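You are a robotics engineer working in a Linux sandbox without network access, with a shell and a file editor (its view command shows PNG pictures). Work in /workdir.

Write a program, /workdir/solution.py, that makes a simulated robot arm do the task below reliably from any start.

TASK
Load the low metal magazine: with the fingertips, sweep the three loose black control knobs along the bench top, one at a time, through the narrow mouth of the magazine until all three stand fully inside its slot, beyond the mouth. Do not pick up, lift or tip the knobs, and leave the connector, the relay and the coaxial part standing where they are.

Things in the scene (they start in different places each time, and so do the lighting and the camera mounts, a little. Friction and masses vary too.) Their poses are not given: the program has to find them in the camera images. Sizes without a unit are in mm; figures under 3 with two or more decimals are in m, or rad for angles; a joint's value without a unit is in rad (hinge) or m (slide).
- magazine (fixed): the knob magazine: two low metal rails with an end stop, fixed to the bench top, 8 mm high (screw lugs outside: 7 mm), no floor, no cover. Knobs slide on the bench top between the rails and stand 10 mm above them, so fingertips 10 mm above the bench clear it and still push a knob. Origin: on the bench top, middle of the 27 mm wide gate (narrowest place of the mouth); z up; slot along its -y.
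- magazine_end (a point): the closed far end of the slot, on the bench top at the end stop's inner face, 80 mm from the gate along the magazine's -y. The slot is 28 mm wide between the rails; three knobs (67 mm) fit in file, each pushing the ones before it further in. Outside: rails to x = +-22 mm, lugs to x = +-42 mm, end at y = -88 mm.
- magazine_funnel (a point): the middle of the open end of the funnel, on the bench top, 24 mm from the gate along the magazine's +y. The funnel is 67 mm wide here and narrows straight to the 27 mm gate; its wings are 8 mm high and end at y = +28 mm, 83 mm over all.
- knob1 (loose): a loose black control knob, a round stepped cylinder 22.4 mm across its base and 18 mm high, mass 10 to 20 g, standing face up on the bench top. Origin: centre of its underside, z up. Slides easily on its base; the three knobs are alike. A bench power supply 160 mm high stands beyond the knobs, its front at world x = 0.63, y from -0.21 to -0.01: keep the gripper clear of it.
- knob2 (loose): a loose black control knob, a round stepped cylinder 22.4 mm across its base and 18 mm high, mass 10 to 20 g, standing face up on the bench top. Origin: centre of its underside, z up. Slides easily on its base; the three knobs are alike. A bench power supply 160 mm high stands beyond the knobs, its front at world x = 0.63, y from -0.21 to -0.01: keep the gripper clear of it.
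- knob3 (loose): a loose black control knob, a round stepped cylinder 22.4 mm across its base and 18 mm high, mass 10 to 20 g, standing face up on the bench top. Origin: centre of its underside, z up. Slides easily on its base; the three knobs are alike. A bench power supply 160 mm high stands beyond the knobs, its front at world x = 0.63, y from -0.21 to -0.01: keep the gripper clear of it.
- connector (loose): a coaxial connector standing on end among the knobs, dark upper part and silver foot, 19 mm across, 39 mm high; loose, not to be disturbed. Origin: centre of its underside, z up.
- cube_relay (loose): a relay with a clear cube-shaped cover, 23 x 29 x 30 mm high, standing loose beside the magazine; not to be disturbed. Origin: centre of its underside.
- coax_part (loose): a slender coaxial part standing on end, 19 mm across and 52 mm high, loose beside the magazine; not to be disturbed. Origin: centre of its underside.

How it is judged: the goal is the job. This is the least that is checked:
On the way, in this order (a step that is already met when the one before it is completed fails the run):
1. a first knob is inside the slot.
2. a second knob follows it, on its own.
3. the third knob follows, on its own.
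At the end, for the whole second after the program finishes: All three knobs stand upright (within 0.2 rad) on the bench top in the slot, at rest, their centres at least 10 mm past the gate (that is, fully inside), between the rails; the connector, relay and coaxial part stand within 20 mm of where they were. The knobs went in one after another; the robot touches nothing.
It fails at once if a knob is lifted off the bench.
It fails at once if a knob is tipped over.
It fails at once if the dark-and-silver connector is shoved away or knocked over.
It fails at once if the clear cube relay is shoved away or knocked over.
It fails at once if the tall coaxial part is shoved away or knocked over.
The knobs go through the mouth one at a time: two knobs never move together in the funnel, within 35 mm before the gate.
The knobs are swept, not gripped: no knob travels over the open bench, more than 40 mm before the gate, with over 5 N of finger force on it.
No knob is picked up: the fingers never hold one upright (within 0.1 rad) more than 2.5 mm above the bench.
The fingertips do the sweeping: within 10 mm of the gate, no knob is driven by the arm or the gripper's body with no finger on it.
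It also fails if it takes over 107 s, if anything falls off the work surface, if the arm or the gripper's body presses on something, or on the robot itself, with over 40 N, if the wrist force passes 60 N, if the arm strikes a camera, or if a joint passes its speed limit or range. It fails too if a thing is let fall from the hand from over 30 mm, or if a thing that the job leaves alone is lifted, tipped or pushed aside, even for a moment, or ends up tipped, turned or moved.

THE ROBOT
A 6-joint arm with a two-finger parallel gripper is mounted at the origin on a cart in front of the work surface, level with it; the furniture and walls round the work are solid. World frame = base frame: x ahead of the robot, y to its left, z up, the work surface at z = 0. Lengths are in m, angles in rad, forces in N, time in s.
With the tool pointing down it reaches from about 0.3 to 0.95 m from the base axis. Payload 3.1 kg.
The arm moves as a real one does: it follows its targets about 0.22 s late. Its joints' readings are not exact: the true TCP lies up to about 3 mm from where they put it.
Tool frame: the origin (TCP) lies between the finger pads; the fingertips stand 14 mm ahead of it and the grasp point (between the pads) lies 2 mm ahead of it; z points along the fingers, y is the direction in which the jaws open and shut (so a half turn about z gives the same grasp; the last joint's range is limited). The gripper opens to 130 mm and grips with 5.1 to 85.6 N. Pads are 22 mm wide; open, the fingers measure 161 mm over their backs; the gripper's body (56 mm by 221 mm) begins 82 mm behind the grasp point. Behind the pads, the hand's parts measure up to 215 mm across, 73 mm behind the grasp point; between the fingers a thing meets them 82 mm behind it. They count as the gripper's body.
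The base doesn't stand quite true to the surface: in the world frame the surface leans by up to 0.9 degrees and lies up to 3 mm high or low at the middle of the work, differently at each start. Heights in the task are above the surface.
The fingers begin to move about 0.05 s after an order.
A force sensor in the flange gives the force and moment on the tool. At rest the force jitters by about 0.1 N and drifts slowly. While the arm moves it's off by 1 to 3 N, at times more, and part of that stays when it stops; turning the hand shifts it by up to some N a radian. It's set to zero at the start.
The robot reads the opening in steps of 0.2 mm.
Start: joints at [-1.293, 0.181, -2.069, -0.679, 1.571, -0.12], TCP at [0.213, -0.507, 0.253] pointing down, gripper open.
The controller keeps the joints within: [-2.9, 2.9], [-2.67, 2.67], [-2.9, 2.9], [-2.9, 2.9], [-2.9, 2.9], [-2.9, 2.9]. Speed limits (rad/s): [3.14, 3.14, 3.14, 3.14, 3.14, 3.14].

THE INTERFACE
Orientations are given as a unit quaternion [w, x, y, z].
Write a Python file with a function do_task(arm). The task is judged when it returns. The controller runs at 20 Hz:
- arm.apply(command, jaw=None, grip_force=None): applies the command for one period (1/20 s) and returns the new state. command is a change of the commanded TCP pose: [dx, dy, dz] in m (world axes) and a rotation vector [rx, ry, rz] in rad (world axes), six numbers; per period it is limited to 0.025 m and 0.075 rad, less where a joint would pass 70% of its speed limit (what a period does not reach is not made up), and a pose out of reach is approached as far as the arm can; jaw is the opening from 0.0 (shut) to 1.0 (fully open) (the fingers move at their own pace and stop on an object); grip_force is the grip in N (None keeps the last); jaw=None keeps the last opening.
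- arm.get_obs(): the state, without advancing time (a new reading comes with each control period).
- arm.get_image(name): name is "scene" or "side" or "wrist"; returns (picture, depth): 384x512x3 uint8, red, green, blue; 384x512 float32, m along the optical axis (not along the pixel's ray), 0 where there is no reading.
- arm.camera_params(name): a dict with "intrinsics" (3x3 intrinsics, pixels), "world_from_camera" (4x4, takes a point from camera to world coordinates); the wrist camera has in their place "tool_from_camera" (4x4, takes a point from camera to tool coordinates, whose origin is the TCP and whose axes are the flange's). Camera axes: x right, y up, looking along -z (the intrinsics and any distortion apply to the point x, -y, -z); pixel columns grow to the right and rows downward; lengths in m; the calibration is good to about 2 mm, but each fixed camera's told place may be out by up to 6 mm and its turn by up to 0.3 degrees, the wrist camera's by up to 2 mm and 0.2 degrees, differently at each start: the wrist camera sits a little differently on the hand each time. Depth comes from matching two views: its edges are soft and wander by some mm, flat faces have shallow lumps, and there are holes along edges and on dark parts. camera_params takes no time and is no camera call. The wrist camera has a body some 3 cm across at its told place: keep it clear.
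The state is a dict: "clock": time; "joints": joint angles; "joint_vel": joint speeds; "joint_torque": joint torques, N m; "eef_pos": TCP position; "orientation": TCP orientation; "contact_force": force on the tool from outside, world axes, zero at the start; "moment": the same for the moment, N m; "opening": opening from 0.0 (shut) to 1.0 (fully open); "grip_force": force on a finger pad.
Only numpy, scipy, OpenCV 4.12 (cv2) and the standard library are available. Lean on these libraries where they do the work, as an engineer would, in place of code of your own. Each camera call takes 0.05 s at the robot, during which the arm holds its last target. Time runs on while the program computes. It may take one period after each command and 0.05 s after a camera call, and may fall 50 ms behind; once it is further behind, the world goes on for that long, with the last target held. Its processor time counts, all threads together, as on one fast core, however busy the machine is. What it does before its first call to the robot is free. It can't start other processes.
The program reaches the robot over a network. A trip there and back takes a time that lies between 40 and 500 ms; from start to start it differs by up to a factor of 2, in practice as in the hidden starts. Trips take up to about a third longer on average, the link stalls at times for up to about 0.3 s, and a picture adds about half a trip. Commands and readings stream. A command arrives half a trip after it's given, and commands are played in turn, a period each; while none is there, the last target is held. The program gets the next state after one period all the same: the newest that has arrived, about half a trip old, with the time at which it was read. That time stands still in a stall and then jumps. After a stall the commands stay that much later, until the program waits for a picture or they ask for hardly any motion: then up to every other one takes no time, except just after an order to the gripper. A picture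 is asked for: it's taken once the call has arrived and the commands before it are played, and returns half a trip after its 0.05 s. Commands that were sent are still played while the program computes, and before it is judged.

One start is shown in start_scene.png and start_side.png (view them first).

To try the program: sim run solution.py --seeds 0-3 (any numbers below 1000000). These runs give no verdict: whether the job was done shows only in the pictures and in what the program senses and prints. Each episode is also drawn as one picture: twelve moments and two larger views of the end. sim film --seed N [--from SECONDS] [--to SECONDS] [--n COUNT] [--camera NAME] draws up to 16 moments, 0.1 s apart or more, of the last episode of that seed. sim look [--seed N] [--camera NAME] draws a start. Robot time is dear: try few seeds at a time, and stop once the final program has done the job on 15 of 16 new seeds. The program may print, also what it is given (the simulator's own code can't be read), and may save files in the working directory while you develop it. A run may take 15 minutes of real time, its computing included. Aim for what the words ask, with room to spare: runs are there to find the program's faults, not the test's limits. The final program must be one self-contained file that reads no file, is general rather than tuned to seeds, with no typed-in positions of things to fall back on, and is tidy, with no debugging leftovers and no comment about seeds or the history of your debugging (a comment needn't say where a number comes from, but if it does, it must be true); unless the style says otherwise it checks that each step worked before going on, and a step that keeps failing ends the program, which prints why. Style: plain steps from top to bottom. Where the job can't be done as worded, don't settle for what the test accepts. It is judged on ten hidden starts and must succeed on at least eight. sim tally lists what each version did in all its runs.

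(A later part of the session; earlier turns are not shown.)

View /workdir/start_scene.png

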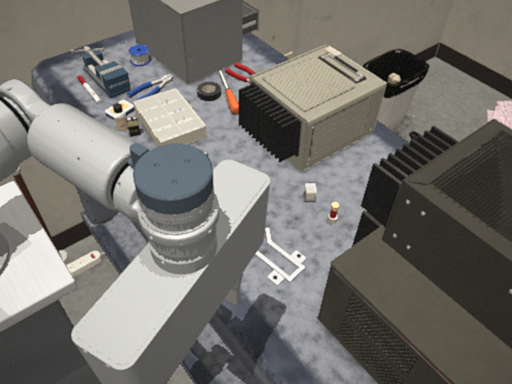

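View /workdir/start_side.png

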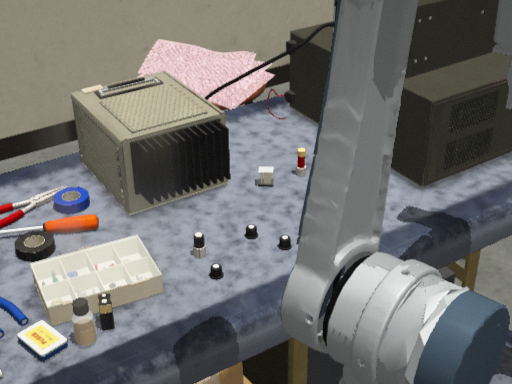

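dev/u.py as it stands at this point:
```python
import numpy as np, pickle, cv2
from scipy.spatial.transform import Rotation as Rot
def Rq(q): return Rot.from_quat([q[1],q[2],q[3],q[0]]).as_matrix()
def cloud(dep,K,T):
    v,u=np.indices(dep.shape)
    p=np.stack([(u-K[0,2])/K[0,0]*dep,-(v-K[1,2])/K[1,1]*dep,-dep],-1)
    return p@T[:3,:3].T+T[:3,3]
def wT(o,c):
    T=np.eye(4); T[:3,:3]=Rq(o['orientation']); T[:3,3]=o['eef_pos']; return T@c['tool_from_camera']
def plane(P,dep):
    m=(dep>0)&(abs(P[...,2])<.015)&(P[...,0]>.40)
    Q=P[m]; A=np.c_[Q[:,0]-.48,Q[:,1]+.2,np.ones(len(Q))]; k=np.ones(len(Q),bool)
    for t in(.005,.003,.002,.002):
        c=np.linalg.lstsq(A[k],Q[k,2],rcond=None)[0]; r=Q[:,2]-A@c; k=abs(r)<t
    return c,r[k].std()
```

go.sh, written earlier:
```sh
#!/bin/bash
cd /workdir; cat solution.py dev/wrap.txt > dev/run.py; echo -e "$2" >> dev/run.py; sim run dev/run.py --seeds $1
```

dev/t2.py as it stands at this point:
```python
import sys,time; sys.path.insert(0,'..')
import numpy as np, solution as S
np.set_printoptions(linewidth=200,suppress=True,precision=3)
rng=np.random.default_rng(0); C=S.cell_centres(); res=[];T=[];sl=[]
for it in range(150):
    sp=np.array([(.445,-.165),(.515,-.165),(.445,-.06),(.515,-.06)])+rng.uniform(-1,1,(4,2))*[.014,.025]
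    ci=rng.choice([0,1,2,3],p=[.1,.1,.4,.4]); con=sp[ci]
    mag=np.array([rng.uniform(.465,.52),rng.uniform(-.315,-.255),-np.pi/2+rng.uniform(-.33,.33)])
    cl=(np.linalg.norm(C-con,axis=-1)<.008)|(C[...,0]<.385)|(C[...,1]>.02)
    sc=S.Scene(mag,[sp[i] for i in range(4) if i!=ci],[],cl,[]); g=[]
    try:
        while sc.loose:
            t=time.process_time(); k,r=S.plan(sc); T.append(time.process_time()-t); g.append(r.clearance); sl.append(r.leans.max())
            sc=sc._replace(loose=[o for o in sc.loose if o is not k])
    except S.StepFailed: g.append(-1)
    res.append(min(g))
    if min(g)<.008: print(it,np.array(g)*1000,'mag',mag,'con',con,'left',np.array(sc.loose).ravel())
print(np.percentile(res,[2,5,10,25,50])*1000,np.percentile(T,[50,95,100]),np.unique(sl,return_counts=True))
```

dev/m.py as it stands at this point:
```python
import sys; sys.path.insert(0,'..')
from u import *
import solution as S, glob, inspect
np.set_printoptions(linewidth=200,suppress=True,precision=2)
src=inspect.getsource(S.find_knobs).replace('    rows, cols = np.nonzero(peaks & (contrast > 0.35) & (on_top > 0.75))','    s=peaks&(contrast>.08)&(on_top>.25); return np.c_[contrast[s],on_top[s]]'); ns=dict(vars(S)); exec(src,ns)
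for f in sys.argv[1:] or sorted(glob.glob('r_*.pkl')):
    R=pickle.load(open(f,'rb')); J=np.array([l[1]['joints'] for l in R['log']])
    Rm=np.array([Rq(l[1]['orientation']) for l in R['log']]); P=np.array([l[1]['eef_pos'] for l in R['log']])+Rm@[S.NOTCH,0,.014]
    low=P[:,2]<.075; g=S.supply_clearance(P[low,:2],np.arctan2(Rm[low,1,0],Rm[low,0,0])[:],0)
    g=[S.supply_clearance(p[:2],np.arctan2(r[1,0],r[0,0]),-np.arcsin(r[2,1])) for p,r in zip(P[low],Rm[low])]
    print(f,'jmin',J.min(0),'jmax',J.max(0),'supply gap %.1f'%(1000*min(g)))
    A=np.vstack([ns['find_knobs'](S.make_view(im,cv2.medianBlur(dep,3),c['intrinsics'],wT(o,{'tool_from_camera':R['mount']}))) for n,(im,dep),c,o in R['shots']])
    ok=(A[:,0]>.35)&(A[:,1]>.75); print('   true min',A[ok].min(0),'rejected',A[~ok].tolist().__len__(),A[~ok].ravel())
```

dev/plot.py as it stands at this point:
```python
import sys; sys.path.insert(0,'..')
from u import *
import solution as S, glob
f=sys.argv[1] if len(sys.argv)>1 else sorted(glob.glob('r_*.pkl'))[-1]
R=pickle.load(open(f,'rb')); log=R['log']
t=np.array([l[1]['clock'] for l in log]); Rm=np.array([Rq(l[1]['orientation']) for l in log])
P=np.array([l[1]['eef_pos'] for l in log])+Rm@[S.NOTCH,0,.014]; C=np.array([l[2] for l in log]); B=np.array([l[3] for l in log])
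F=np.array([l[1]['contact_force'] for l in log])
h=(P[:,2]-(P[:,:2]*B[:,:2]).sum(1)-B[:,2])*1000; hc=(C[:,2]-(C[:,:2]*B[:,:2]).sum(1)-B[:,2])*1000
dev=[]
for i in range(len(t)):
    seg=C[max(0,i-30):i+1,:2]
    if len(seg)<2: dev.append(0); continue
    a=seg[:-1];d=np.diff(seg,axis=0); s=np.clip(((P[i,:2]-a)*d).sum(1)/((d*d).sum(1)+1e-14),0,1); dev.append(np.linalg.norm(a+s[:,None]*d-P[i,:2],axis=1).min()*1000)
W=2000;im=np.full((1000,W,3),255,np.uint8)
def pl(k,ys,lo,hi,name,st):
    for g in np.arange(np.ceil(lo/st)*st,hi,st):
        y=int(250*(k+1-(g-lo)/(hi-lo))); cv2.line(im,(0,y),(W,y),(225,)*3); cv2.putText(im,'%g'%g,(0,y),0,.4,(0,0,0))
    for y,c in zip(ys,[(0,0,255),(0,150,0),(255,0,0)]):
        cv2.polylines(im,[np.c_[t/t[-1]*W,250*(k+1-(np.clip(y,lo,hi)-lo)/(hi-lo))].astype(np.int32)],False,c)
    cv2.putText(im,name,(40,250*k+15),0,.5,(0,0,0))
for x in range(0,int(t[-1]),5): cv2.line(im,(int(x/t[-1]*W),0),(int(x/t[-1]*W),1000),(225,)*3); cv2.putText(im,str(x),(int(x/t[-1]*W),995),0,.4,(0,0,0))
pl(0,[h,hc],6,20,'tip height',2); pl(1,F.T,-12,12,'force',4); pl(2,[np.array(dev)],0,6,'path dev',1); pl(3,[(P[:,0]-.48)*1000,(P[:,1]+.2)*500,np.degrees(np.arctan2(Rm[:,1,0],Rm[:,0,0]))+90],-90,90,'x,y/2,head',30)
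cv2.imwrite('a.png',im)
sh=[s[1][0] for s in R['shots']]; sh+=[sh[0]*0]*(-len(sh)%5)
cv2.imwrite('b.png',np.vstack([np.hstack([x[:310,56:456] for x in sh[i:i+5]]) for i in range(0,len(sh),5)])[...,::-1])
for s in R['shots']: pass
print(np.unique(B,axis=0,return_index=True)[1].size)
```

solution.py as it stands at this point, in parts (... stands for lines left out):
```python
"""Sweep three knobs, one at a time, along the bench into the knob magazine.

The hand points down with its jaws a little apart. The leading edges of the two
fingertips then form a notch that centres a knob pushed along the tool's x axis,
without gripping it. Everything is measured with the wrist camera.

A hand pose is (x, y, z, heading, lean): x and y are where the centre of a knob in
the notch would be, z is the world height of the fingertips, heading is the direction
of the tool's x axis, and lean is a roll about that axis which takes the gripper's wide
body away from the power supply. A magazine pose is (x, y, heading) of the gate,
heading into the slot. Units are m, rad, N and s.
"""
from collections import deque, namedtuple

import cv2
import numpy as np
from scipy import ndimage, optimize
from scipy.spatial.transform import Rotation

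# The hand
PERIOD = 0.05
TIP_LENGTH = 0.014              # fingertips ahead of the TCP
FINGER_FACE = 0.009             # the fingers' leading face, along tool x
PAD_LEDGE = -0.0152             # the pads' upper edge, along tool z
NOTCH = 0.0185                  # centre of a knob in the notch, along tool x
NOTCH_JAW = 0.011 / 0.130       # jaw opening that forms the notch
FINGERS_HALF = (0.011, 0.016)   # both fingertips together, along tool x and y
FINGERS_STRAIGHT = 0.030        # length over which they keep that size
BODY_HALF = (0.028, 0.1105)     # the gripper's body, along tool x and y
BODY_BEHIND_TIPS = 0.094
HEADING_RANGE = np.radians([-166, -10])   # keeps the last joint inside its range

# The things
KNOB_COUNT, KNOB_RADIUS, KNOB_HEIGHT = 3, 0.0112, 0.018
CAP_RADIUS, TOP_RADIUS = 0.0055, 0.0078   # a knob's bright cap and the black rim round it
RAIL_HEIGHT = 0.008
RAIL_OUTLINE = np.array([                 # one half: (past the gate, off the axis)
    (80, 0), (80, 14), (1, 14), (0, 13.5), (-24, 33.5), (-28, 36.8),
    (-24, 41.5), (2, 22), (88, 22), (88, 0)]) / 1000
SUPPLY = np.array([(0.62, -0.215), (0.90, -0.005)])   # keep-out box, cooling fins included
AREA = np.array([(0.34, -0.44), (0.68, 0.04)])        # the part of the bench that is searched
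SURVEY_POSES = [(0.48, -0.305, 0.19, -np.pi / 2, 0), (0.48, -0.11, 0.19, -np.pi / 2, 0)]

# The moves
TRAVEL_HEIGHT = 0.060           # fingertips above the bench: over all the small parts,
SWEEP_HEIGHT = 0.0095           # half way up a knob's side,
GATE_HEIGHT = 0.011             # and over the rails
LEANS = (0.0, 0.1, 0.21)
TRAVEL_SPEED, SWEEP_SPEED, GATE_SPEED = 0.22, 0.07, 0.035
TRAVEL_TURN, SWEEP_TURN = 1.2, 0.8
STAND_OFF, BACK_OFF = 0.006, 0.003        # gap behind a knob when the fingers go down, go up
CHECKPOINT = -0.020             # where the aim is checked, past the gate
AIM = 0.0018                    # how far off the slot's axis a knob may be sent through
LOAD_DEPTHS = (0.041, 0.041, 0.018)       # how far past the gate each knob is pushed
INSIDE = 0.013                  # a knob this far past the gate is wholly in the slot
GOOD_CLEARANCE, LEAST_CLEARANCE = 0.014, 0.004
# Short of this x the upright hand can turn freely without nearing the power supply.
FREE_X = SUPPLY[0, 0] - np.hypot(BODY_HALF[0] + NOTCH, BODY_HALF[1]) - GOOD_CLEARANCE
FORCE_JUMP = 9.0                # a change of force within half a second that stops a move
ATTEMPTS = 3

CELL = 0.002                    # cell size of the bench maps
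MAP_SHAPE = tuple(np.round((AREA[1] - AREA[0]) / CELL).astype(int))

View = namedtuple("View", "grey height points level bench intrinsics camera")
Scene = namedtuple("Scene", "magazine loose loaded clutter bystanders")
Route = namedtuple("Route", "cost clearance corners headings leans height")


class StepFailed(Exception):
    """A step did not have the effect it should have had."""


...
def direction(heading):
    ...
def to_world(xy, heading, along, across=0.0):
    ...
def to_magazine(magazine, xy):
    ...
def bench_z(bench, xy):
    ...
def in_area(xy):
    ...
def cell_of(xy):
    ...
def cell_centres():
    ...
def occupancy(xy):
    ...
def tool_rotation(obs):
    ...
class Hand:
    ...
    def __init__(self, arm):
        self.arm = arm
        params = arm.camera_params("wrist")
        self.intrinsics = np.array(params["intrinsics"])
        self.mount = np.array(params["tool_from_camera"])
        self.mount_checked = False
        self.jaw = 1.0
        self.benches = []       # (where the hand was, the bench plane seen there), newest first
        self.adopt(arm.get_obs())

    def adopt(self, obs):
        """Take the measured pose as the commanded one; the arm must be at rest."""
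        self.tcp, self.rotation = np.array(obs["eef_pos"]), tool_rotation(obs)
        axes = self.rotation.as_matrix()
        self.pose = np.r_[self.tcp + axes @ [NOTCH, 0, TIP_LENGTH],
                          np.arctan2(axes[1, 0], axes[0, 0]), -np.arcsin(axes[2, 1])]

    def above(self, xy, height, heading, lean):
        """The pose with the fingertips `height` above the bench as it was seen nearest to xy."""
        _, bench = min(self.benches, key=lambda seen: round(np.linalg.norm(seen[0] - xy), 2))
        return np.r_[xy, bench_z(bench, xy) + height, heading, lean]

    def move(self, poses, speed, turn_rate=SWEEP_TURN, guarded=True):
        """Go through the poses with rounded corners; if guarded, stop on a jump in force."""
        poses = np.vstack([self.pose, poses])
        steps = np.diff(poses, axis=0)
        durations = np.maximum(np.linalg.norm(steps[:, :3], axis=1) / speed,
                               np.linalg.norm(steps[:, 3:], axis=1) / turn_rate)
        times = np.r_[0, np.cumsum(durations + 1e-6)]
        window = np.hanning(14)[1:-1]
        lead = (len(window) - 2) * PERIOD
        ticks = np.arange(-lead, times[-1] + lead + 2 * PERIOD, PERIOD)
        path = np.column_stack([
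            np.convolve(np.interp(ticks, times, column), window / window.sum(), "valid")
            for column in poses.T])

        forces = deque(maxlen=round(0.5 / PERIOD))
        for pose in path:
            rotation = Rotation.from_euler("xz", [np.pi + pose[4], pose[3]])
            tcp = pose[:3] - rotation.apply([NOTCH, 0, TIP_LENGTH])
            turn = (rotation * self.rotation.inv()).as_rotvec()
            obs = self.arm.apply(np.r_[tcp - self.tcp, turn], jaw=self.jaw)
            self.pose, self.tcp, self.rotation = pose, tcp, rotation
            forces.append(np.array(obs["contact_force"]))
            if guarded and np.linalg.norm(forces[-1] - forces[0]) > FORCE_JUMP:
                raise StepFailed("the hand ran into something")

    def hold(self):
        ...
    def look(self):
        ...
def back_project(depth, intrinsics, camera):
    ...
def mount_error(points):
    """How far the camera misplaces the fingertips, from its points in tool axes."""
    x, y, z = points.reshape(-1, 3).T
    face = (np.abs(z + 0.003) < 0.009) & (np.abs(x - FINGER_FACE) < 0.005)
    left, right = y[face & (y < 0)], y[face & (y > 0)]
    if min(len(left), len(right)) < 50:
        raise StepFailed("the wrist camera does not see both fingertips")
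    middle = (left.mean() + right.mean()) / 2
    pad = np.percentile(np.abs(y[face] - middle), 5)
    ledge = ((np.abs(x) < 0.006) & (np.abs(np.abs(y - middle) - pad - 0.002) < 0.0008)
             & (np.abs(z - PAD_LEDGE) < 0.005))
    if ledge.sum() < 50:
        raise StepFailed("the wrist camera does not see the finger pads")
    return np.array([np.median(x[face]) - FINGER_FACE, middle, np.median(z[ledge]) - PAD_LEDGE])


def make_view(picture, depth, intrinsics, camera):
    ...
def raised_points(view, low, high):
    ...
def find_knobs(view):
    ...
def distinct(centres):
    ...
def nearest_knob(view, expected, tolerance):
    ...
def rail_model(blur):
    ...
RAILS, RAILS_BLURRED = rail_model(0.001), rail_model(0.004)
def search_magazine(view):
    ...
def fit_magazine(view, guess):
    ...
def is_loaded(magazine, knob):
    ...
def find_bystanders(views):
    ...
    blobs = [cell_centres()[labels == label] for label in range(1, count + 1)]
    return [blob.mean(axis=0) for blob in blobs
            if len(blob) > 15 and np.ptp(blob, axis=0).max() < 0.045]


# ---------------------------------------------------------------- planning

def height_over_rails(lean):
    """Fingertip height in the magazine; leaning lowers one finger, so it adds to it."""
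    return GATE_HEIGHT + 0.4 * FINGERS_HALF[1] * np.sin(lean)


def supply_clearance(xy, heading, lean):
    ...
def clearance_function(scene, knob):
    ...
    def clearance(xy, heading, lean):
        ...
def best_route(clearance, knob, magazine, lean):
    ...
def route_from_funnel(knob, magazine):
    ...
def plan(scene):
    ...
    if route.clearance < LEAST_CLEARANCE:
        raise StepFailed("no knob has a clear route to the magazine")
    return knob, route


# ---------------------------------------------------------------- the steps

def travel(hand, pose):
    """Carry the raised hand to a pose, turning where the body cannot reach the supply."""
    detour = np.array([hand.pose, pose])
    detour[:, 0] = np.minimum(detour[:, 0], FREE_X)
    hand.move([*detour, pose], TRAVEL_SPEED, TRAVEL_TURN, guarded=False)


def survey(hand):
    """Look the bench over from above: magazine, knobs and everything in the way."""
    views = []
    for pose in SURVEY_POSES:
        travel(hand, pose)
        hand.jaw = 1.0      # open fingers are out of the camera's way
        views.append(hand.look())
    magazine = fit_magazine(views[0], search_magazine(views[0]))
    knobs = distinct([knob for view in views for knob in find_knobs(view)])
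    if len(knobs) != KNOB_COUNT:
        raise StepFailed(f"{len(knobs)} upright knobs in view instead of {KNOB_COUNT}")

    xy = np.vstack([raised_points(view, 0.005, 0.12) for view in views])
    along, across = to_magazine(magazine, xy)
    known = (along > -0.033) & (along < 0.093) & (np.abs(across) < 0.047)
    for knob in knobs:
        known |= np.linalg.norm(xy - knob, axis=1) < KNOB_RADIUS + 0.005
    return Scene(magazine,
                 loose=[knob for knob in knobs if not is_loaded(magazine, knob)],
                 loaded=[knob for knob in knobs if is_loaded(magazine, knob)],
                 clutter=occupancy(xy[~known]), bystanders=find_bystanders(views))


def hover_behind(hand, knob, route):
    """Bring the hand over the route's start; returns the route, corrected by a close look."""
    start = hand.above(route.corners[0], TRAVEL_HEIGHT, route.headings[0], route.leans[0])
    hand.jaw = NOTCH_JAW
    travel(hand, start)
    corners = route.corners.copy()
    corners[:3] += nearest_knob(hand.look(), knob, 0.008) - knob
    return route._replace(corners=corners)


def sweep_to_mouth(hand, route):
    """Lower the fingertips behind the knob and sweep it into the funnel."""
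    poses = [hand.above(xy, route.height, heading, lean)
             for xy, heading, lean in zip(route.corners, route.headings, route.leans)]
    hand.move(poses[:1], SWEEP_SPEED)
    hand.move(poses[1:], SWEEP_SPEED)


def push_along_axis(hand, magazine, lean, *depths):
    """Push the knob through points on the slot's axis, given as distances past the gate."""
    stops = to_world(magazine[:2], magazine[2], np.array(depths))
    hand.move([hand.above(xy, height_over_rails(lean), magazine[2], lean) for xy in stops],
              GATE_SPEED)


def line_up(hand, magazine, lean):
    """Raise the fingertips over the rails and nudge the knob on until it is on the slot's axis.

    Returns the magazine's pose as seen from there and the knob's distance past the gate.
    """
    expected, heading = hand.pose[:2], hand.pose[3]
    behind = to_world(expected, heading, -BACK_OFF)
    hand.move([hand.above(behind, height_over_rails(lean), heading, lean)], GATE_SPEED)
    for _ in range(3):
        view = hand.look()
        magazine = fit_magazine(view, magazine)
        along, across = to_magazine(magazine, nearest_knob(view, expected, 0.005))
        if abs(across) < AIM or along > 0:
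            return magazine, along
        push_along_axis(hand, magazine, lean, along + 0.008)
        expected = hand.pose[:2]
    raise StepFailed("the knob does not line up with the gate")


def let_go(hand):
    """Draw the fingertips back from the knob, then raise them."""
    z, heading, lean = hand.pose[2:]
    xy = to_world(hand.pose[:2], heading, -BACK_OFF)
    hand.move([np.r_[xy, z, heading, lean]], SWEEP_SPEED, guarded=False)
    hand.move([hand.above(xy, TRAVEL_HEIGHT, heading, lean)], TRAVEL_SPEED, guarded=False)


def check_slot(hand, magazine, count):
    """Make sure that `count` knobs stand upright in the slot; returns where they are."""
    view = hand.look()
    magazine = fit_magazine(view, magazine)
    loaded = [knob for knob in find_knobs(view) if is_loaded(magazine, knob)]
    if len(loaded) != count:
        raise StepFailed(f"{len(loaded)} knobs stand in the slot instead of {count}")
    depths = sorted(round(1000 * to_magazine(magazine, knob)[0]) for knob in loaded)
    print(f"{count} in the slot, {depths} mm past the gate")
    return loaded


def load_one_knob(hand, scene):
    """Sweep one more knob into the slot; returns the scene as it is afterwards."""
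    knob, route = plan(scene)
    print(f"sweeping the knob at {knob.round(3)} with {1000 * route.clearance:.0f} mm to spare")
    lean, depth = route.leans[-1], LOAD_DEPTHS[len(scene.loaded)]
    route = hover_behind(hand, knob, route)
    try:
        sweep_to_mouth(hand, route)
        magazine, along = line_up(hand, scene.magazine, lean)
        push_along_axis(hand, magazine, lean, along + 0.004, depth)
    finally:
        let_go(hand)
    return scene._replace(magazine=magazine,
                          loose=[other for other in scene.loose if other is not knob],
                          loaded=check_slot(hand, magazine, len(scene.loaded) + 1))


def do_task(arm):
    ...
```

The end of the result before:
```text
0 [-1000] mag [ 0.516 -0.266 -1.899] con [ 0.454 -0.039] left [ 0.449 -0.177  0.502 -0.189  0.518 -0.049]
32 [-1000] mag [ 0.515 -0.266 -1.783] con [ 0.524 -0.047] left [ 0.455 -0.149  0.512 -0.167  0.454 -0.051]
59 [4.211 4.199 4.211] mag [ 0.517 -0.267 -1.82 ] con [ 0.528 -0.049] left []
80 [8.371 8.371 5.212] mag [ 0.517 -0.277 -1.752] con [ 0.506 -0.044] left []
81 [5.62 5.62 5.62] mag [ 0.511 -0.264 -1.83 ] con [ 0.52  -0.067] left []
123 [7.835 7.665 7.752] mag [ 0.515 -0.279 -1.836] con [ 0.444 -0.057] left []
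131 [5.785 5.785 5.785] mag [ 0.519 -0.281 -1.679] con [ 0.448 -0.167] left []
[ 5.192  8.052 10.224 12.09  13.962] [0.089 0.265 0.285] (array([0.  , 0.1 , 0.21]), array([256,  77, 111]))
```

```bash
cd /workdir; sed -i 's/(0.62, -0.215), (0.90, -0.005)\])  /(0.62, -0.21), (0.90, -0.01)])    /' solution.py; cd dev; sed -i 's/range(150)/range(300)/' t2.py;  OMP_NUM_THREADS=1 python3 t2.py; ./go.sh 3-6
```

```text
0 [-1000] mag [ 0.516 -0.266 -1.899] con [ 0.454 -0.039] left [ 0.449 -0.177  0.502 -0.189  0.518 -0.049]
32 [4.918 4.918 4.918] mag [ 0.515 -0.266 -1.783] con [ 0.524 -0.047] left []
59 [    5.828     5.919 -1000.   ] mag [ 0.517 -0.267 -1.82 ] con [ 0.528 -0.049] left [ 0.525 -0.167]
80 [8.657 6.214 8.485] mag [ 0.517 -0.277 -1.752] con [ 0.506 -0.044] left []
81 [6.785 8.482 8.482] mag [ 0.511 -0.264 -1.83 ] con [ 0.52  -0.067] left []
165 [7.    6.944 6.944] mag [ 0.506 -0.258 -1.865] con [ 0.517 -0.163] left []
[ 7.979  9.567 11.474 12.634 14.   ] [0.088 0.257 0.285] (array([0.  , 0.1 , 0.21]), array([535, 194, 167]))
seed 3: ran (57.01 s, 2.28 s of it while the program computed)
  peaks (forces smoothed over 0.04 s; joint_speed as a share of its limit): {'wrist_N': 2.12, 'joint_speed': 0.48}
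  printed:
       mount [ 0.58 -0.63 -0.17]
       t=6.0 mag [ 472.8 -305.8  -86.9] notch in mag [-195.1   17.9] knobs [[-119.5, 54.3]]
       t=6.3 lean [0. 0. 0.] [[433.0, -162.0], [440.0, -182.0], [470.0, -258.0]] [-69. -69. -87.]
    sweeping the knob at [ 0.435 -0.168] with 16 mm to spare
       t=9.2 knob rel notch [ 4.9 -1.6] tip h 60.2
       t=15.3 mag [ 472.3 -304.3  -86.8] notch in mag [-21.4   0.5] knobs [[-18.8, 0.2]]
       t=15.4 knob rel notch [ 2.6 -0.3] tip h 11.0
       t=20.4 mag [ 472.3 -304.9  -87. ] notch in mag [37.3  0.1] knobs [[40.7, 0.0]]
    1 in the slot, [41] mm past the gate
       t=20.6 lean [0. 0. 0.] [[526.0, -180.0], [481.0, -207.0], [470.0, -256.0]] [-149. -103.  -87.]
    sweeping the knob at [ 0.52  -0.184] with 14 mm to spare
       t=23.4 knob rel notch [5.1 0.5] tip h 60.7
       t=30.2 mag [ 472.3 -304.2  -86.9] notch in mag [-22.9   0. ] knobs [[40.9, -0.0], [-20.2, -0.2]]
       t=30.3 knob rel notch [ 2.7 -0.2] tip h 11.0
       t=35.4 mag [ 472.3 -304.9  -86.9] notch in mag [37.2  0.1] knobs [[62.7, -0.2], [40.7, 0.0]]
    2 in the slot, [41, 63] mm past the gate
       t=35.5 lean [0. 0. 0.] [[441.0, -44.0], [445.0, -65.0], [470.0, -256.0]] [-80. -83. -87.]
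    sweeping the knob at [ 0.442 -0.05 ] with 14 mm to spare
       t=38.6 knob rel notch [ 4.9 -0.3] tip h 59.8
       t=45.9 mag [ 472.3 -304.1  -86.9] notch in mag [-23.   0.] knobs [[40.9, -0.0], [-20.2, -0.2]]
       t=46.0 knob rel notch [ 2.8 -0.2] tip h 11.0
       t=50.3 mag [ 472.3 -305.1  -86.8] notch in mag [14. -0.] knobs [[62.5, -0.3], [40.5, -0.1], [17.4, -0.3]]
    3 in the slot, [17, 40, 62] mm past the gate
       t=55.4 mag [ 472.9 -305.8  -86.9] notch in mag [-195.    17.8] knobs [[62.8, 0.2], [40.3, -0.1], [17.2, -0.3]]
    magazine loaded; the 3 other parts were seen to shift by [1.  0.5 0.2] mm
    /workdir/dev/r_1799222082007.pkl
seed 4: ran (21.19 s, 2.3 s of it while the program computed)
  peaks (forces smoothed over 0.04 s; joint_speed as a share of its limit): {'wrist_N': 1.71, 'joint_speed': 0.21}
  printed:
       mount [ 1.07 -0.36  1.63]
       t=7.0 mag [ 533.2 -288.2 -104. ] notch in mag [-159.7  -94.8] knobs []
    attempt 1 failed: no knob has a clear route to the magazine
       t=13.0 mag [ 533.1 -288.5 -104. ] notch in mag [-160.   -94.6] knobs []
    attempt 2 failed: no knob has a clear route to the magazine
       t=19.3 mag [ 533.  -288.5 -103.9] notch in mag [-160.2  -94.2] knobs []
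    attempt 3 failed: no knob has a clear route to the magazine
    giving up: the magazine is not known to be loaded
    /workdir/dev/r_1799222059230.pkl
seed 5: ran (20.34 s, 2.35 s of it while the program computed)
  peaks (forces smoothed over 0.04 s; joint_speed as a share of its limit): {'wrist_N': 2.5, 'joint_speed': 0.22}
  printed:
       mount [ 1.56 -0.15  1.53]
       t=6.0 mag [ 522.9 -271.4  -97.2] notch in mag [-154.7  -62.7] knobs []
    attempt 1 failed: no knob has a clear route to the magazine
       t=12.3 mag [ 522.7 -271.5  -97.2] notch in mag [-154.8  -62.6] knobs []
    attempt 2 failed: no knob has a clear route to the magazine
       t=18.4 mag [ 522.6 -271.8  -97.1] notch in mag [-155.3  -62.2] knobs []
    attempt 3 failed: no knob has a clear route to the magazine
    giving up: the magazine is not known to be loaded
    /workdir/dev/r_1799222058808.pkl
seed 6: ran (56.58 s, 2.49 s of it while the program computed)
  peaks (forces smoothed over 0.04 s; joint_speed as a share of its limit): {'wrist_N': 3.24, 'joint_speed': 0.49}
  printed:
       mount [ 0.49  0.31 -0.75]
       t=6.0 mag [ 505.2 -298.5  -94.1] notch in mag [-186.2  -38.5] knobs [[-116.2, 6.1]]
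       t=6.4 lean [0.  0.  0.1] [[455.0, -152.0], [465.0, -171.0], [508.0, -264.0]] [-63. -65. -94.]
    sweeping the knob at [ 0.458 -0.157] with 14 mm to spare
       t=8.7 knob rel notch [ 4.9 -1.2] tip h 60.5
       t=15.1 mag [ 504.8 -297.7  -94. ] notch in mag [-22.2   0.5] knobs [[-18.2, -0.1]]
       t=15.2 knob rel notch [ 4.  -0.6] tip h 12.0
       t=20.1 mag [ 504.4 -298.1  -93.9] notch in mag [37.5  0.2] knobs [[40.5, -0.2]]
    1 in the slot, [41] mm past the gate
       t=20.4 lean [0.1 0.1 0.1] [[525.0, -180.0], [494.0, -199.0], [507.0, -273.0]] [-149.  -80.  -94.]
    sweeping the knob at [ 0.52  -0.183] with 15 mm to spare
       t=23.0 knob rel notch [4.6 0.7] tip h 60.2
       t=29.9 mag [ 504.6 -297.6  -94. ] notch in mag [-22.9   0.4] knobs [[41.0, -0.2], [-20.1, -0.5]]
       t=30.1 knob rel notch [ 2.8 -0.9] tip h 11.9
       t=35.0 mag [ 504.4 -298.1  -93.8] notch in mag [37.4 -0. ] knobs [[62.5, -0.2], [40.5, -0.2]]
    2 in the slot, [40, 63] mm past the gate
       t=35.1 lean [0.1 0.1 0.1] [[501.0, -63.0], [502.0, -83.0], [506.0, -273.0]] [-86. -89. -94.]
    sweeping the knob at [ 0.501 -0.068] with 14 mm to spare
       t=38.4 knob rel notch [ 5.3 -0.4] tip h 60.4
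       t=45.2 mag [ 504.7 -297.6  -93.9] notch in mag [-23.  -0.] knobs [[40.5, -0.5], [-20.1, -0.6]]
       t=45.3 knob rel notch [ 2.9 -0.6] tip h 11.5
       t=49.8 mag [ 504.6 -298.3  -94. ] notch in mag [14.2  0.1] knobs [[62.9, 0.3], [40.3, -0.3], [17.3, 0.1]]
    3 in the slot, [17, 40, 63] mm past the gate
       t=54.9 mag [ 505.4 -298.6  -93.9] notch in mag [-186.4  -38.2] knobs [[62.6, -0.2], [40.1, -0.7], [17.5, -0.2]]
    magazine loaded; the 3 other parts were seen to shift by [0.4 0.2 0.2] mm
    /workdir/dev/r_1799222083051.pkl
seed 3 drawn, picture: /workdir/pics/film_14_3.png
seed 4 drawn, picture: /workdir/pics/film_14_4.png
seed 5 drawn, picture: /workdir/pics/film_14_5.png
seed 6 drawn, picture: /workdir/pics/film_14_6.png
4 run
```

```bash
cd /workdir/dev; cp ../solution.py v_notch.py; cp wrap.txt wrap_v.txt; python3 - <<'E'
from u import *
import glob,sys
sys.path.insert(0,'..'); import solution as S
for f in sorted(glob.glob('p1_*.pkl'))[:3]:
    shots,log=pickle.load(open(f,'rb')); print(f)
    for n,(im,dep),c,o in shots[-2:]:
        P=cloud(dep,c['intrinsics'],c['world_from_camera']); ok=(cv2.morphologyEx(cv2.medianBlur(dep,3),cv2.MORPH_GRADIENT,np.ones((3,3)))<.025)&(dep>0)
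        for z0,z1 in((.08,.2),(.2,.35)):
            r=[]
            for x0 in np.arange(.44,.66,.03):
                s=ok&(P[...,2]>z0)&(P[...,2]<z1)&(P[...,0]>x0)&(P[...,0]<x0+.03)&(P[...,1]<-.38)
                r.append(round(np.percentile(P[s][:,1],99.5)*1000) if s.sum()>30 else None)
            print(n,z0,r)
rows=[]
for f in ['r_1799221716131.pkl','r_1799222059230.pkl','r_1799222058808.pkl','r_1799222083051.pkl']:
    R=pickle.load(open(f,'rb')); n,(im,dep),c,o=R['shots'][0]
    P=S.back_project(cv2.medianBlur(dep,3),c['intrinsics'],R['mount'])*1000; x,y,z=P[...,0],P[...,1],P[...,2]
    cv=np.zeros((700,400,3),np.uint8); s=(z<20)&(z>-50)&(abs(y)>60)&(abs(y)<80)
    cv[((z[s]+50)*10).astype(int),np.where(y[s]<0,(y[s]+80)*10,(y[s]-40)*10).astype(int)]=255; cv[348]=(0,0,255); cv[640]=(0,0,255); rows.append(cv2.dilate(cv,np.ones((2,2))))
cv2.imwrite('a.png',np.hstack(rows))
E
```

View /workdir/dev/a.png

```text
p1_1799220858617.pkl
scene 0.08 [-494, -493, -492, -455, None, None, None, None]
scene 0.2 [None, None, None, -460, -459, -458, -456, -457]
side 0.08 [-487, -487, -487, -450, -448, -447, -449, -453]
side 0.2 [None, None, -506, -458, -455, -454, -453, -452]
p1_1799220858689.pkl
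scene 0.08 [-497, -494, -492, -460, -449, None, None, None]
scene 0.2 [None, None, None, -462, -460, -462, -460, -460]
side 0.08 [-491, -489, -491, -465, -455, -454, -452, -468]
side 0.2 [None, None, None, -461, -460, -460, -458, None]
p1_1799220858736.pkl
scene 0.08 [-493, -490, -489, -451, None, None, None, None]
scene 0.2 [None, None, None, -458, -458, -458, -459, -459]
side 0.08 [-485, -482, -481, -459, -443, -444, -444, -444]
side 0.2 [None, None, None, -450, -447, -448, -447, -446]
```

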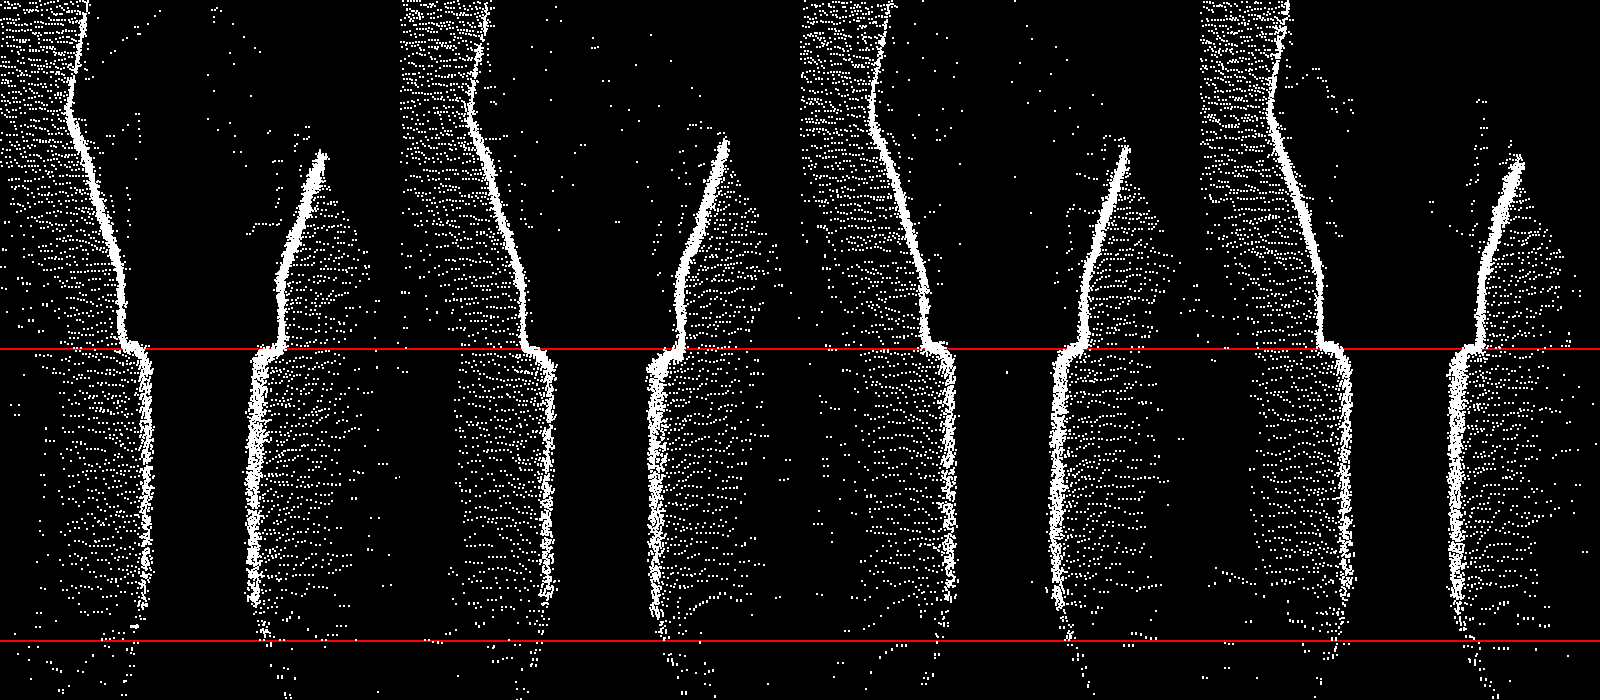

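```bash
cd /workdir; python3 - <<'E'
s=open('solution.py').read()
def rep(a,b,n=1):
    global s
    assert s.count(a)==n,(s.count(a),a); s=s.replace(a,b)
a=0; b=s.index("from collections")
s='''"""Sweep three knobs, one at a time, along the bench into the knob magazine.

The hand points down with its jaws shut and pushes a knob with the flat back of a
fingertip, along the tool's y axis. The gripper's long body then lies along the sweep
and passes the power supply edge on. Everything is measured with the wrist camera.

A hand pose is (x, y, z, heading): x and y are where the centre of a pushed knob would
be, z is the world height of the fingertips and heading is the direction of the push.
A magazine pose is (x, y, heading) of the gate, heading into the slot.
Units are m, rad, N and s.
"""
'''+s[b:]
a=s.index("FINGER_FACE ="); b=s.index("# The things")
s=s[:a]+'''FINGER_SIDE = 0.009             # the side of the fingers that the camera sees, along tool x
PAD_LEDGE = -0.0152             # the pads' upper edge, along tool z
REACH = 0.0195                  # centre of a pushed knob, along tool y
JAW_SHUT, JAW_OPEN = 0.005, 1.0
FINGERS_HALF = (0.012, 0.011)   # both fingertips together, along and across the push
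BODY_HALF = (0.1105, 0.028)     # the gripper's body, likewise
HEADING_RANGE = np.radians([-170, -10])

'''+s[b:]
rep("SURVEY_POSES = [(0.48, -0.305, 0.19, -np.pi / 2, 0), (0.48, -0.11, 0.19, -np.pi / 2, 0)]","SURVEY_POSES = [(0.52, -0.29, 0.23, -np.pi / 2), (0.49, -0.12, 0.20, -np.pi / 2)]")
a=s.index("# The moves"); b=s.index("CELL = ")
s=s[:a]+'''# The moves
TRAVEL_HEIGHT = 0.060           # fingertips above the bench: over all the small parts
SWEEP_HEIGHT = 0.0105           # over the rails, on a knob's straight side
TRAVEL_SPEED, SWEEP_SPEED, GATE_SPEED = 0.22, 0.07, 0.035
TRAVEL_TURN, SWEEP_TURN = 1.2, 0.8
STAND_OFF = 0.007               # gap behind a knob when the fingers go down, look or go up
CHECKPOINT = -0.025             # where the aim is checked, past the gate
AIM = 0.0018                    # how far off the slot's axis a knob may be sent through
LOAD_DEPTHS = (0.024, 0.024, 0.018)       # how far past the gate each knob is pushed
INSIDE = 0.013                  # a knob this far past the gate is wholly in the slot
GOOD_CLEARANCE, LEAST_CLEARANCE = 0.018, 0.005
# Short of this x the hand can turn freely without nearing the power supply.
FREE_X = SUPPLY[0, 0] - np.hypot(BODY_HALF[0] + REACH, BODY_HALF[1]) - LEAST_CLEARANCE
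FORCE_JUMP = 9.0                # a change of force within half a second that stops a move
ATTEMPTS = 3

'''+s[b:]
rep('corners headings leans height"','corners headings"')
s=s.replace("FINGER_FACE","FINGER_SIDE")
rep("self.jaw = 1.0\n","self.jaw = JAW_OPEN\n")
rep('''        self.pose = np.r_[self.tcp + axes @ [NOTCH, 0, TIP_LENGTH],
                          np.arctan2(axes[1, 0], axes[0, 0]), -np.arcsin(axes[2, 1])]''',
'''        self.pose = np.r_[self.tcp + axes @ [0, REACH, TIP_LENGTH],
                          np.arctan2(axes[1, 0], axes[0, 0]) - np.pi / 2]''')
rep("def above(self, xy, height, heading, lean)","def above(self, xy, height, heading)")
rep("height, heading, lean]","height, heading]")
rep("np.linalg.norm(steps[:, 3:], axis=1) / turn_rate","np.abs(steps[:, 3]) / turn_rate")
rep("[np.pi + pose[4], pose[3]]","[np.pi, pose[3] + np.pi / 2]")
rep("[NOTCH, 0, TIP_LENGTH]","[0, REACH, TIP_LENGTH]")
a=s.index("def height_over_rails"); b=s.index("def travel(")
s=s[:a]+'''def supply_clearance(xy, heading):
    """Gap between the gripper's body and the power supply, by separating axes."""
    centre, half = SUPPLY.mean(axis=0), np.ptp(SUPPLY, axis=0) / 2
    offset = to_world(xy, heading, -REACH) - centre
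    axes = direction(heading), direction(heading + np.pi / 2)
    body = np.abs(axes[0]) * BODY_HALF[0] + np.abs(axes[1]) * BODY_HALF[1]
    gaps = [np.max(np.abs(offset) - half - body, axis=-1)]
    gaps += [np.abs(np.sum(offset * axis, axis=-1)) - np.abs(axis) @ half - extent
             for axis, extent in zip(axes, BODY_HALF)]
    return np.max(gaps, axis=0)


def distance_map(scene, knob):
    """For each cell, the distance to the nearest thing other than this knob."""
    cells = cell_centres()
    rails = RAILS(*to_magazine(scene.magazine, cells)) > 0.5
    # Clutter is seen by its top faces, which are narrower than its feet; the rails are
    # fixed and may be passed closer.
    maps = [ndimage.distance_transform_edt(~scene.clutter) * CELL - 0.002,
            ndimage.distance_transform_edt(~rails) * CELL + 0.003]
    maps += [np.linalg.norm(cells - other, axis=-1) - KNOB_RADIUS
             for other in scene.loose if other is not knob]
    return np.min(maps, axis=0)


def clearance(distances, xy, heading):
    """The least gap round the knob, the fingertips and the gripper's body."""
    gap = np.minimum(distances[cell_of(xy)] - KNOB_RADIUS, supply_clearance(xy, heading))
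    ahead, left = direction(heading), direction(heading + np.pi / 2)
    for along in np.linspace(-FINGERS_HALF[0], FINGERS_HALF[0], 3) - REACH:
        for across in np.linspace(-FINGERS_HALF[1], FINGERS_HALF[1], 3):
            gap = np.minimum(gap, distances[cell_of(xy + along * ahead + across * left)])
    return np.where((heading >= HEADING_RANGE[0]) & (heading <= HEADING_RANGE[1]), gap, -1.0)


def best_route(scene, knob):
    """The best way from the knob, by one free corner, onto the slot's axis and along it.

    The hand turns about the knob at each corner.
    """
    gate, slot_heading = scene.magazine[:2], scene.magazine[2]
    first, length, run_in = (grid.ravel() for grid in np.meshgrid(
        np.arange(*HEADING_RANGE, 0.1),
        [0.015, 0.025, 0.035, 0.05, 0.07, 0.09, 0.12, 0.16],
        [STAND_OFF, 0.018, 0.03]))
    corner = to_world(knob, first, length)
    on_axis = to_world(gate, slot_heading, CHECKPOINT - run_in)
    leg = on_axis - corner
    second = np.arctan2(leg[:, 1], leg[:, 0])
    xy = np.stack(np.broadcast_arrays(to_world(knob, first, -STAND_OFF), corner, corner, on_axis,
                                      on_axis, to_world(gate, slot_heading, CHECKPOINT)))
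    heading = np.stack(np.broadcast_arrays(first, first, second, second, slot_heading, slot_heading))

    distances = distance_map(scene, knob)
    gap = np.full(len(first), np.inf)
    for stage, samples in enumerate((16, 7, 24, 5, 3)):
        gaps = clearance(distances, np.linspace(xy[stage], xy[stage + 1], samples),
                         np.linspace(heading[stage], heading[stage + 1], samples))
        gap = np.minimum(gap, gaps.min(axis=0))

    # The cost is the time taken plus a penalty for tight gaps.
    cost = (np.linalg.norm(np.diff(xy, axis=0), axis=-1).sum(axis=0) / SWEEP_SPEED
            + np.abs(np.diff(heading, axis=0)).sum(axis=0) / SWEEP_TURN
            + 1000 * np.maximum(0, GOOD_CLEARANCE - gap))
    best = cost.argmin()
    return Route(cost[best], gap[best], xy[:, best], heading[:, best])


def plan(scene):
    """Choose the next knob and its route."""
    knob, route = min(((knob, best_route(scene, knob)) for knob in scene.loose),
                      key=lambda option: option[1].cost)
    if route.clearance < LEAST_CLEARANCE:
        raise StepFailed("no knob has a clear route to the magazine")
    return knob, route


# ---------------------------------------------------------------- the steps

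'''+s[b:]
rep("hand.jaw = 1.0      # open","hand.jaw = JAW_OPEN     # open")
a=s.index("def hover_behind"); b=s.index("def check_slot")
s=s[:a]+'''def hover_behind(hand, knob, route):
    """Bring the hand over the route's start; returns the route, corrected by a close look."""
    hand.jaw = JAW_SHUT
    travel(hand, hand.above(route.corners[0], TRAVEL_HEIGHT, route.headings[0]))
    corners = route.corners.copy()
    corners[:3] += nearest_knob(hand.look(), knob, 0.008) - knob
    return route._replace(corners=corners)


def sweep_to_mouth(hand, route):
    """Lower the fingertips behind the knob and sweep it into the funnel."""
    poses = [hand.above(xy, SWEEP_HEIGHT, heading)
             for xy, heading in zip(route.corners, route.headings)]
    hand.move(poses[:1], SWEEP_SPEED)
    hand.move(poses[1:], SWEEP_SPEED)


def draw_back(hand):
    xy = to_world(hand.pose[:2], hand.pose[3], -STAND_OFF)
    hand.move([np.r_[xy, hand.pose[2:]]], SWEEP_SPEED, guarded=False)


def push(hand, knob, goal):
    heading = np.arctan2(*(goal - knob)[::-1])
    hand.move([hand.above(to_world(knob, heading, -0.004), SWEEP_HEIGHT, heading),
               hand.above(goal, SWEEP_HEIGHT, heading)], GATE_SPEED)


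def line_up(hand, magazine):
    for _ in range(3):
        expected = hand.pose[:2]
        draw_back(hand)
        view = hand.look()
        magazine = fit_magazine(view, magazine)
        knob = nearest_knob(view, expected, 0.009)
        along, across = to_magazine(magazine, knob)
        if abs(across) < AIM or along > 0:
            return magazine, knob
        push(hand, knob, to_world(magazine[:2], magazine[2], along + 0.015))
    raise StepFailed("the knob does not line up with the gate")


def let_go(hand):
    """Draw the fingertips back from the knob, then raise them."""
    draw_back(hand)
    hand.move([hand.above(hand.pose[:2], TRAVEL_HEIGHT, hand.pose[3])], TRAVEL_SPEED, guarded=False)


'''+s[b:]
rep("    lean, depth = route.leans[-1], LOAD_DEPTHS[len(scene.loaded)]\n","    depth = LOAD_DEPTHS[len(scene.loaded)]\n")
rep("magazine, along = line_up(hand, scene.magazine, lean)","magazine, seen = line_up(hand, scene.magazine)")
rep("push_along_axis(hand, magazine, lean, along + 0.004, depth)","push(hand, seen, to_world(magazine[:2], magazine[2], depth))")
open('solution.py','w').write(s)
E
cd dev; sed -i "s/'lean',r.leans\[\[0,1,-1\]\],//" wrap.txt
sed -i 's/\[S.NOTCH,0,.014\]/[0,S.REACH,.014]/; s/Rm\[:,0,0\]))+90/Rm[:,0,0]))/' plot.py m.py
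python3 - <<'E'
s=open('m.py').read()
a=s.index('    low='); b=s.index("    print(f,")
s=s[:a]+"    low=P[:,2]<.075; g=S.supply_clearance(P[low,:2],np.arctan2(Rm[low,1,0],Rm[low,0,0])-np.pi/2)\n"+s[b:]
open('m.py','w').write(s)
s=open('t2.py').read()
s=s.replace('r.leans.max()','0').replace('.465,.52)','.46,.545)').replace('-.315,-.255','-.315,-.25').replace('[.014,.025]','[.016,.026]').replace('<.008: print','<.009: print').replace('range(300)','range(200)')
open('t2.py','w').write(s)
E
OMP_NUM_THREADS=1 python3 t2.py; ./go.sh 4-5
```

```text
0 [-1000] mag [ 0.539 -0.262 -1.899] con [ 0.455 -0.039] left [ 0.449 -0.177  0.5   -0.19   0.518 -0.048]
1 [    7.391     6.498 -1000.   ] mag [ 0.471 -0.271 -1.474] con [ 0.456 -0.189] left [ 0.522 -0.182]
9 [   16.028    16.028 -1000.   ] mag [ 0.466 -0.26  -1.857] con [ 0.523 -0.059] left [ 0.519 -0.19 ]
13 [17.8   17.8    6.591] mag [ 0.486 -0.297 -1.331] con [ 0.515 -0.035] left []
16 [   18.633    18.342 -1000.   ] mag [ 0.476 -0.271 -1.772] con [ 0.429 -0.046] left [ 0.53  -0.161]
22 [-1000] mag [ 0.52  -0.262 -1.253] con [ 0.516 -0.185] left [ 0.441 -0.169  0.442 -0.086  0.523 -0.042]
36 [   18.707    18.707 -1000.   ] mag [ 0.477 -0.252 -1.458] con [ 0.506 -0.05 ] left [ 0.522 -0.164]
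49 [   17.877    15.864 -1000.   ] mag [ 0.487 -0.257 -1.725] con [ 0.523 -0.061] left [ 0.529 -0.166]
56 [ 8.228 18.633 18.633] mag [ 0.481 -0.268 -1.587] con [ 0.45  -0.075] left []
58 [   17.412    17.412 -1000.   ] mag [ 0.477 -0.255 -1.769] con [ 0.456 -0.085] left [ 0.53  -0.169]
65 [   17.877    16.    -1000.   ] mag [ 0.485 -0.252 -1.66 ] con [ 0.438 -0.066] left [ 0.529 -0.179]
75 [   17.877    17.877 -1000.   ] mag [ 0.485 -0.252 -1.475] con [ 0.453 -0.046] left [ 0.528 -0.173]
79 [   18.707    18.707 -1000.   ] mag [ 0.464 -0.252 -1.556] con [ 0.451 -0.065] left [ 0.524 -0.185]
100 [17.877 17.877  8.898] mag [ 0.48  -0.28  -1.322] con [ 0.439 -0.172] left []
110 [-1000] mag [ 0.544 -0.299 -1.874] con [ 0.431 -0.179] left [ 0.502 -0.183  0.433 -0.067  0.507 -0.086]
138 [   18.707    18.    -1000.   ] mag [ 0.464 -0.265 -1.689] con [ 0.457 -0.07 ] left [ 0.528 -0.151]
146 [16.729 16.729  5.851] mag [ 0.491 -0.254 -1.474] con [ 0.447 -0.044] left []
151 [   15.027    15.027 -1000.   ] mag [ 0.467 -0.251 -1.828] con [ 0.441 -0.07 ] left [ 0.519 -0.19 ]
161 [18.707 18.707  8.489] mag [ 0.47  -0.268 -1.457] con [ 0.451 -0.036] left []
166 [   14.223    14.223 -1000.   ] mag [ 0.465 -0.255 -1.716] con [ 0.502 -0.069] left [ 0.51  -0.189]
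[-1000.    -1000.        9.903    17.256    17.8  ] [0.038 0.061 0.066] (array([0]), array([579]))
seed 4: stopped at 36.28 s: the arm or the gripper's body pressed on something with over 40 N (gripper body/arm wrist3 on twin_supply_c2) (36.28 s, 1.39 s of it while the program computed)
  peaks (forces smoothed over 0.04 s; joint_speed as a share of its limit): {'wrist_N': 42.76, 'joint_speed': 0.33}
  printed:
       mount [ 0.96 -0.53  1.93]
       t=7.4 mag [ 531.9 -290.5 -104.3] notch in mag [-154.4  -82.7] knobs [[-93.0, -112.9], [-120.5, -39.4], [-218.1, -150.5]]
       t=7.7 [[522.0, -157.0], [527.0, -179.0], [540.0, -259.0]] [ -78.  -81. -104.]
    sweeping the knob at [ 0.524 -0.164] with 17 mm to spare
       t=10.4 knob rel notch [6.5 0.5] tip h 60.5
       t=16.4 mag [ 532.1 -288.5 -104.4] notch in mag [-30.    0.1] knobs [[-20.8, 2.8]]
       t=16.5 knob rel notch [9.2 2.7] tip h 10.4
       t=19.8 mag [ 531.8 -288.5 -104.2] notch in mag [-12.7   1.8] knobs [[-3.7, 0.3]]
       t=19.9 knob rel notch [9.2 0.2] tip h 11.4
       t=24.4 mag [ 531.4 -289.7 -103.8] notch in mag [15.7  0.1] knobs [[25.2, -0.4]]
    1 in the slot, [25] mm past the gate
       t=24.6 [[440.0, -168.0], [516.0, -228.0], [540.0, -257.0]] [ -38.  -51. -104.]
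    sweeping the knob at [ 0.446 -0.172] with 18 mm to spare
       t=27.6 knob rel notch [7.4 2. ] tip h 60.5
       t=34.9 mag [ 532.2 -288.3 -104.5] notch in mag [-32.   -0.7] knobs [[26.2, -0.7], [-22.6, 6.4]]
       t=35.0 knob rel notch [9.4 7. ] tip h 9.9
    /workdir/dev/r_1799222258536.pkl
seed 5: ran (62.63 s, 2.58 s of it while the program computed)
  peaks (forces smoothed over 0.04 s; joint_speed as a share of its limit): {'wrist_N': 2.06, 'joint_speed': 0.32}
  printed:
       mount [1.74 0.18 1.35]
       t=6.4 mag [ 522.4 -273.1  -97.4] notch in mag [-147.6  -51.8] knobs [[-88.6, -102.6], [-128.0, -40.2], [-213.5, -41.2]]
       t=6.7 [[497.0, -134.0], [503.0, -155.0], [526.0, -241.0]] [-73. -75. -97.]
    sweeping the knob at [ 0.499 -0.141] with 17 mm to spare
       t=9.0 knob rel notch [6.7 0.6] tip h 60.3
       t=14.8 mag [ 522.2 -270.8  -97.6] notch in mag [-29.9   0.1] knobs [[-20.8, 2.1]]
       t=14.9 knob rel notch [9.1 1.9] tip h 9.8
       t=17.8 mag [ 522.  -270.9  -97.2] notch in mag [-12.9   1.4] knobs [[-4.0, 0.5]]
       t=17.9 knob rel notch [8.9 0.4] tip h 10.7
       t=22.2 mag [ 522.1 -271.7  -97.2] notch in mag [16.4  0. ] knobs [[25.6, -0.4]]
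    1 in the slot, [26] mm past the gate
       t=22.4 [[508.0, -49.0], [511.0, -71.0], [526.0, -239.0]] [-84. -85. -97.]
    sweeping the knob at [ 0.509 -0.056] with 18 mm to spare
       t=25.4 knob rel notch [6.  0.6] tip h 60.0
       t=32.1 mag [ 522.1 -270.9  -97.6] notch in mag [-32.1  -0.5] knobs [[26.3, -0.2], [-23.2, 0.8]]
       t=32.2 knob rel notch [8.9 1.3] tip h 9.8
       t=37.1 mag [ 522.  -271.8  -97.1] notch in mag [16.3  0.1] knobs [[47.7, -1.1], [25.4, 0.1]]
    2 in the slot, [25, 48] mm past the gate
       t=37.2 [[427.0, -167.0], [442.0, -183.0], [528.0, -228.0]] [-50. -28. -98.]
    sweeping the knob at [ 0.432 -0.172] with 18 mm to spare
       t=39.8 knob rel notch [6.9 0. ] tip h 60.1
       t=47.4 mag [ 522.3 -270.8  -97.6] notch in mag [-31.9  -0.4] knobs [[26.4, 0.2], [-22.9, 3.2]]
       t=47.5 knob rel notch [9.  3.6] tip h 9.8
       t=50.7 mag [ 522.2 -270.6  -97.3] notch in mag [-14.5   1.7] knobs [[48.5, -1.1], [26.1, 0.1], [-5.6, 0.1]]
       t=50.8 knob rel notch [9.  0.3] tip h 10.6
       t=55.3 mag [ 522.1 -271.7  -97.2] notch in mag [9.9 0. ] knobs [[63.6, -1.7], [41.5, 1.1], [19.4, 0.8]]
    3 in the slot, [19, 42, 64] mm past the gate
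       t=61.0 mag [ 522.3 -272.8  -97.2] notch in mag [-147.5  -51.1] knobs [[63.4, -1.9], [41.3, 1.4], [18.7, 0.6]]
    magazine loaded; the 3 other parts were seen to shift by [1.1 0.4 0.8] mm
    /workdir/dev/r_1799222274506.pkl
seed 4 drawn, picture: /workdir/pics/film_16_4.png
seed 5 drawn, picture: /workdir/pics/film_16_5.png
2 run
```

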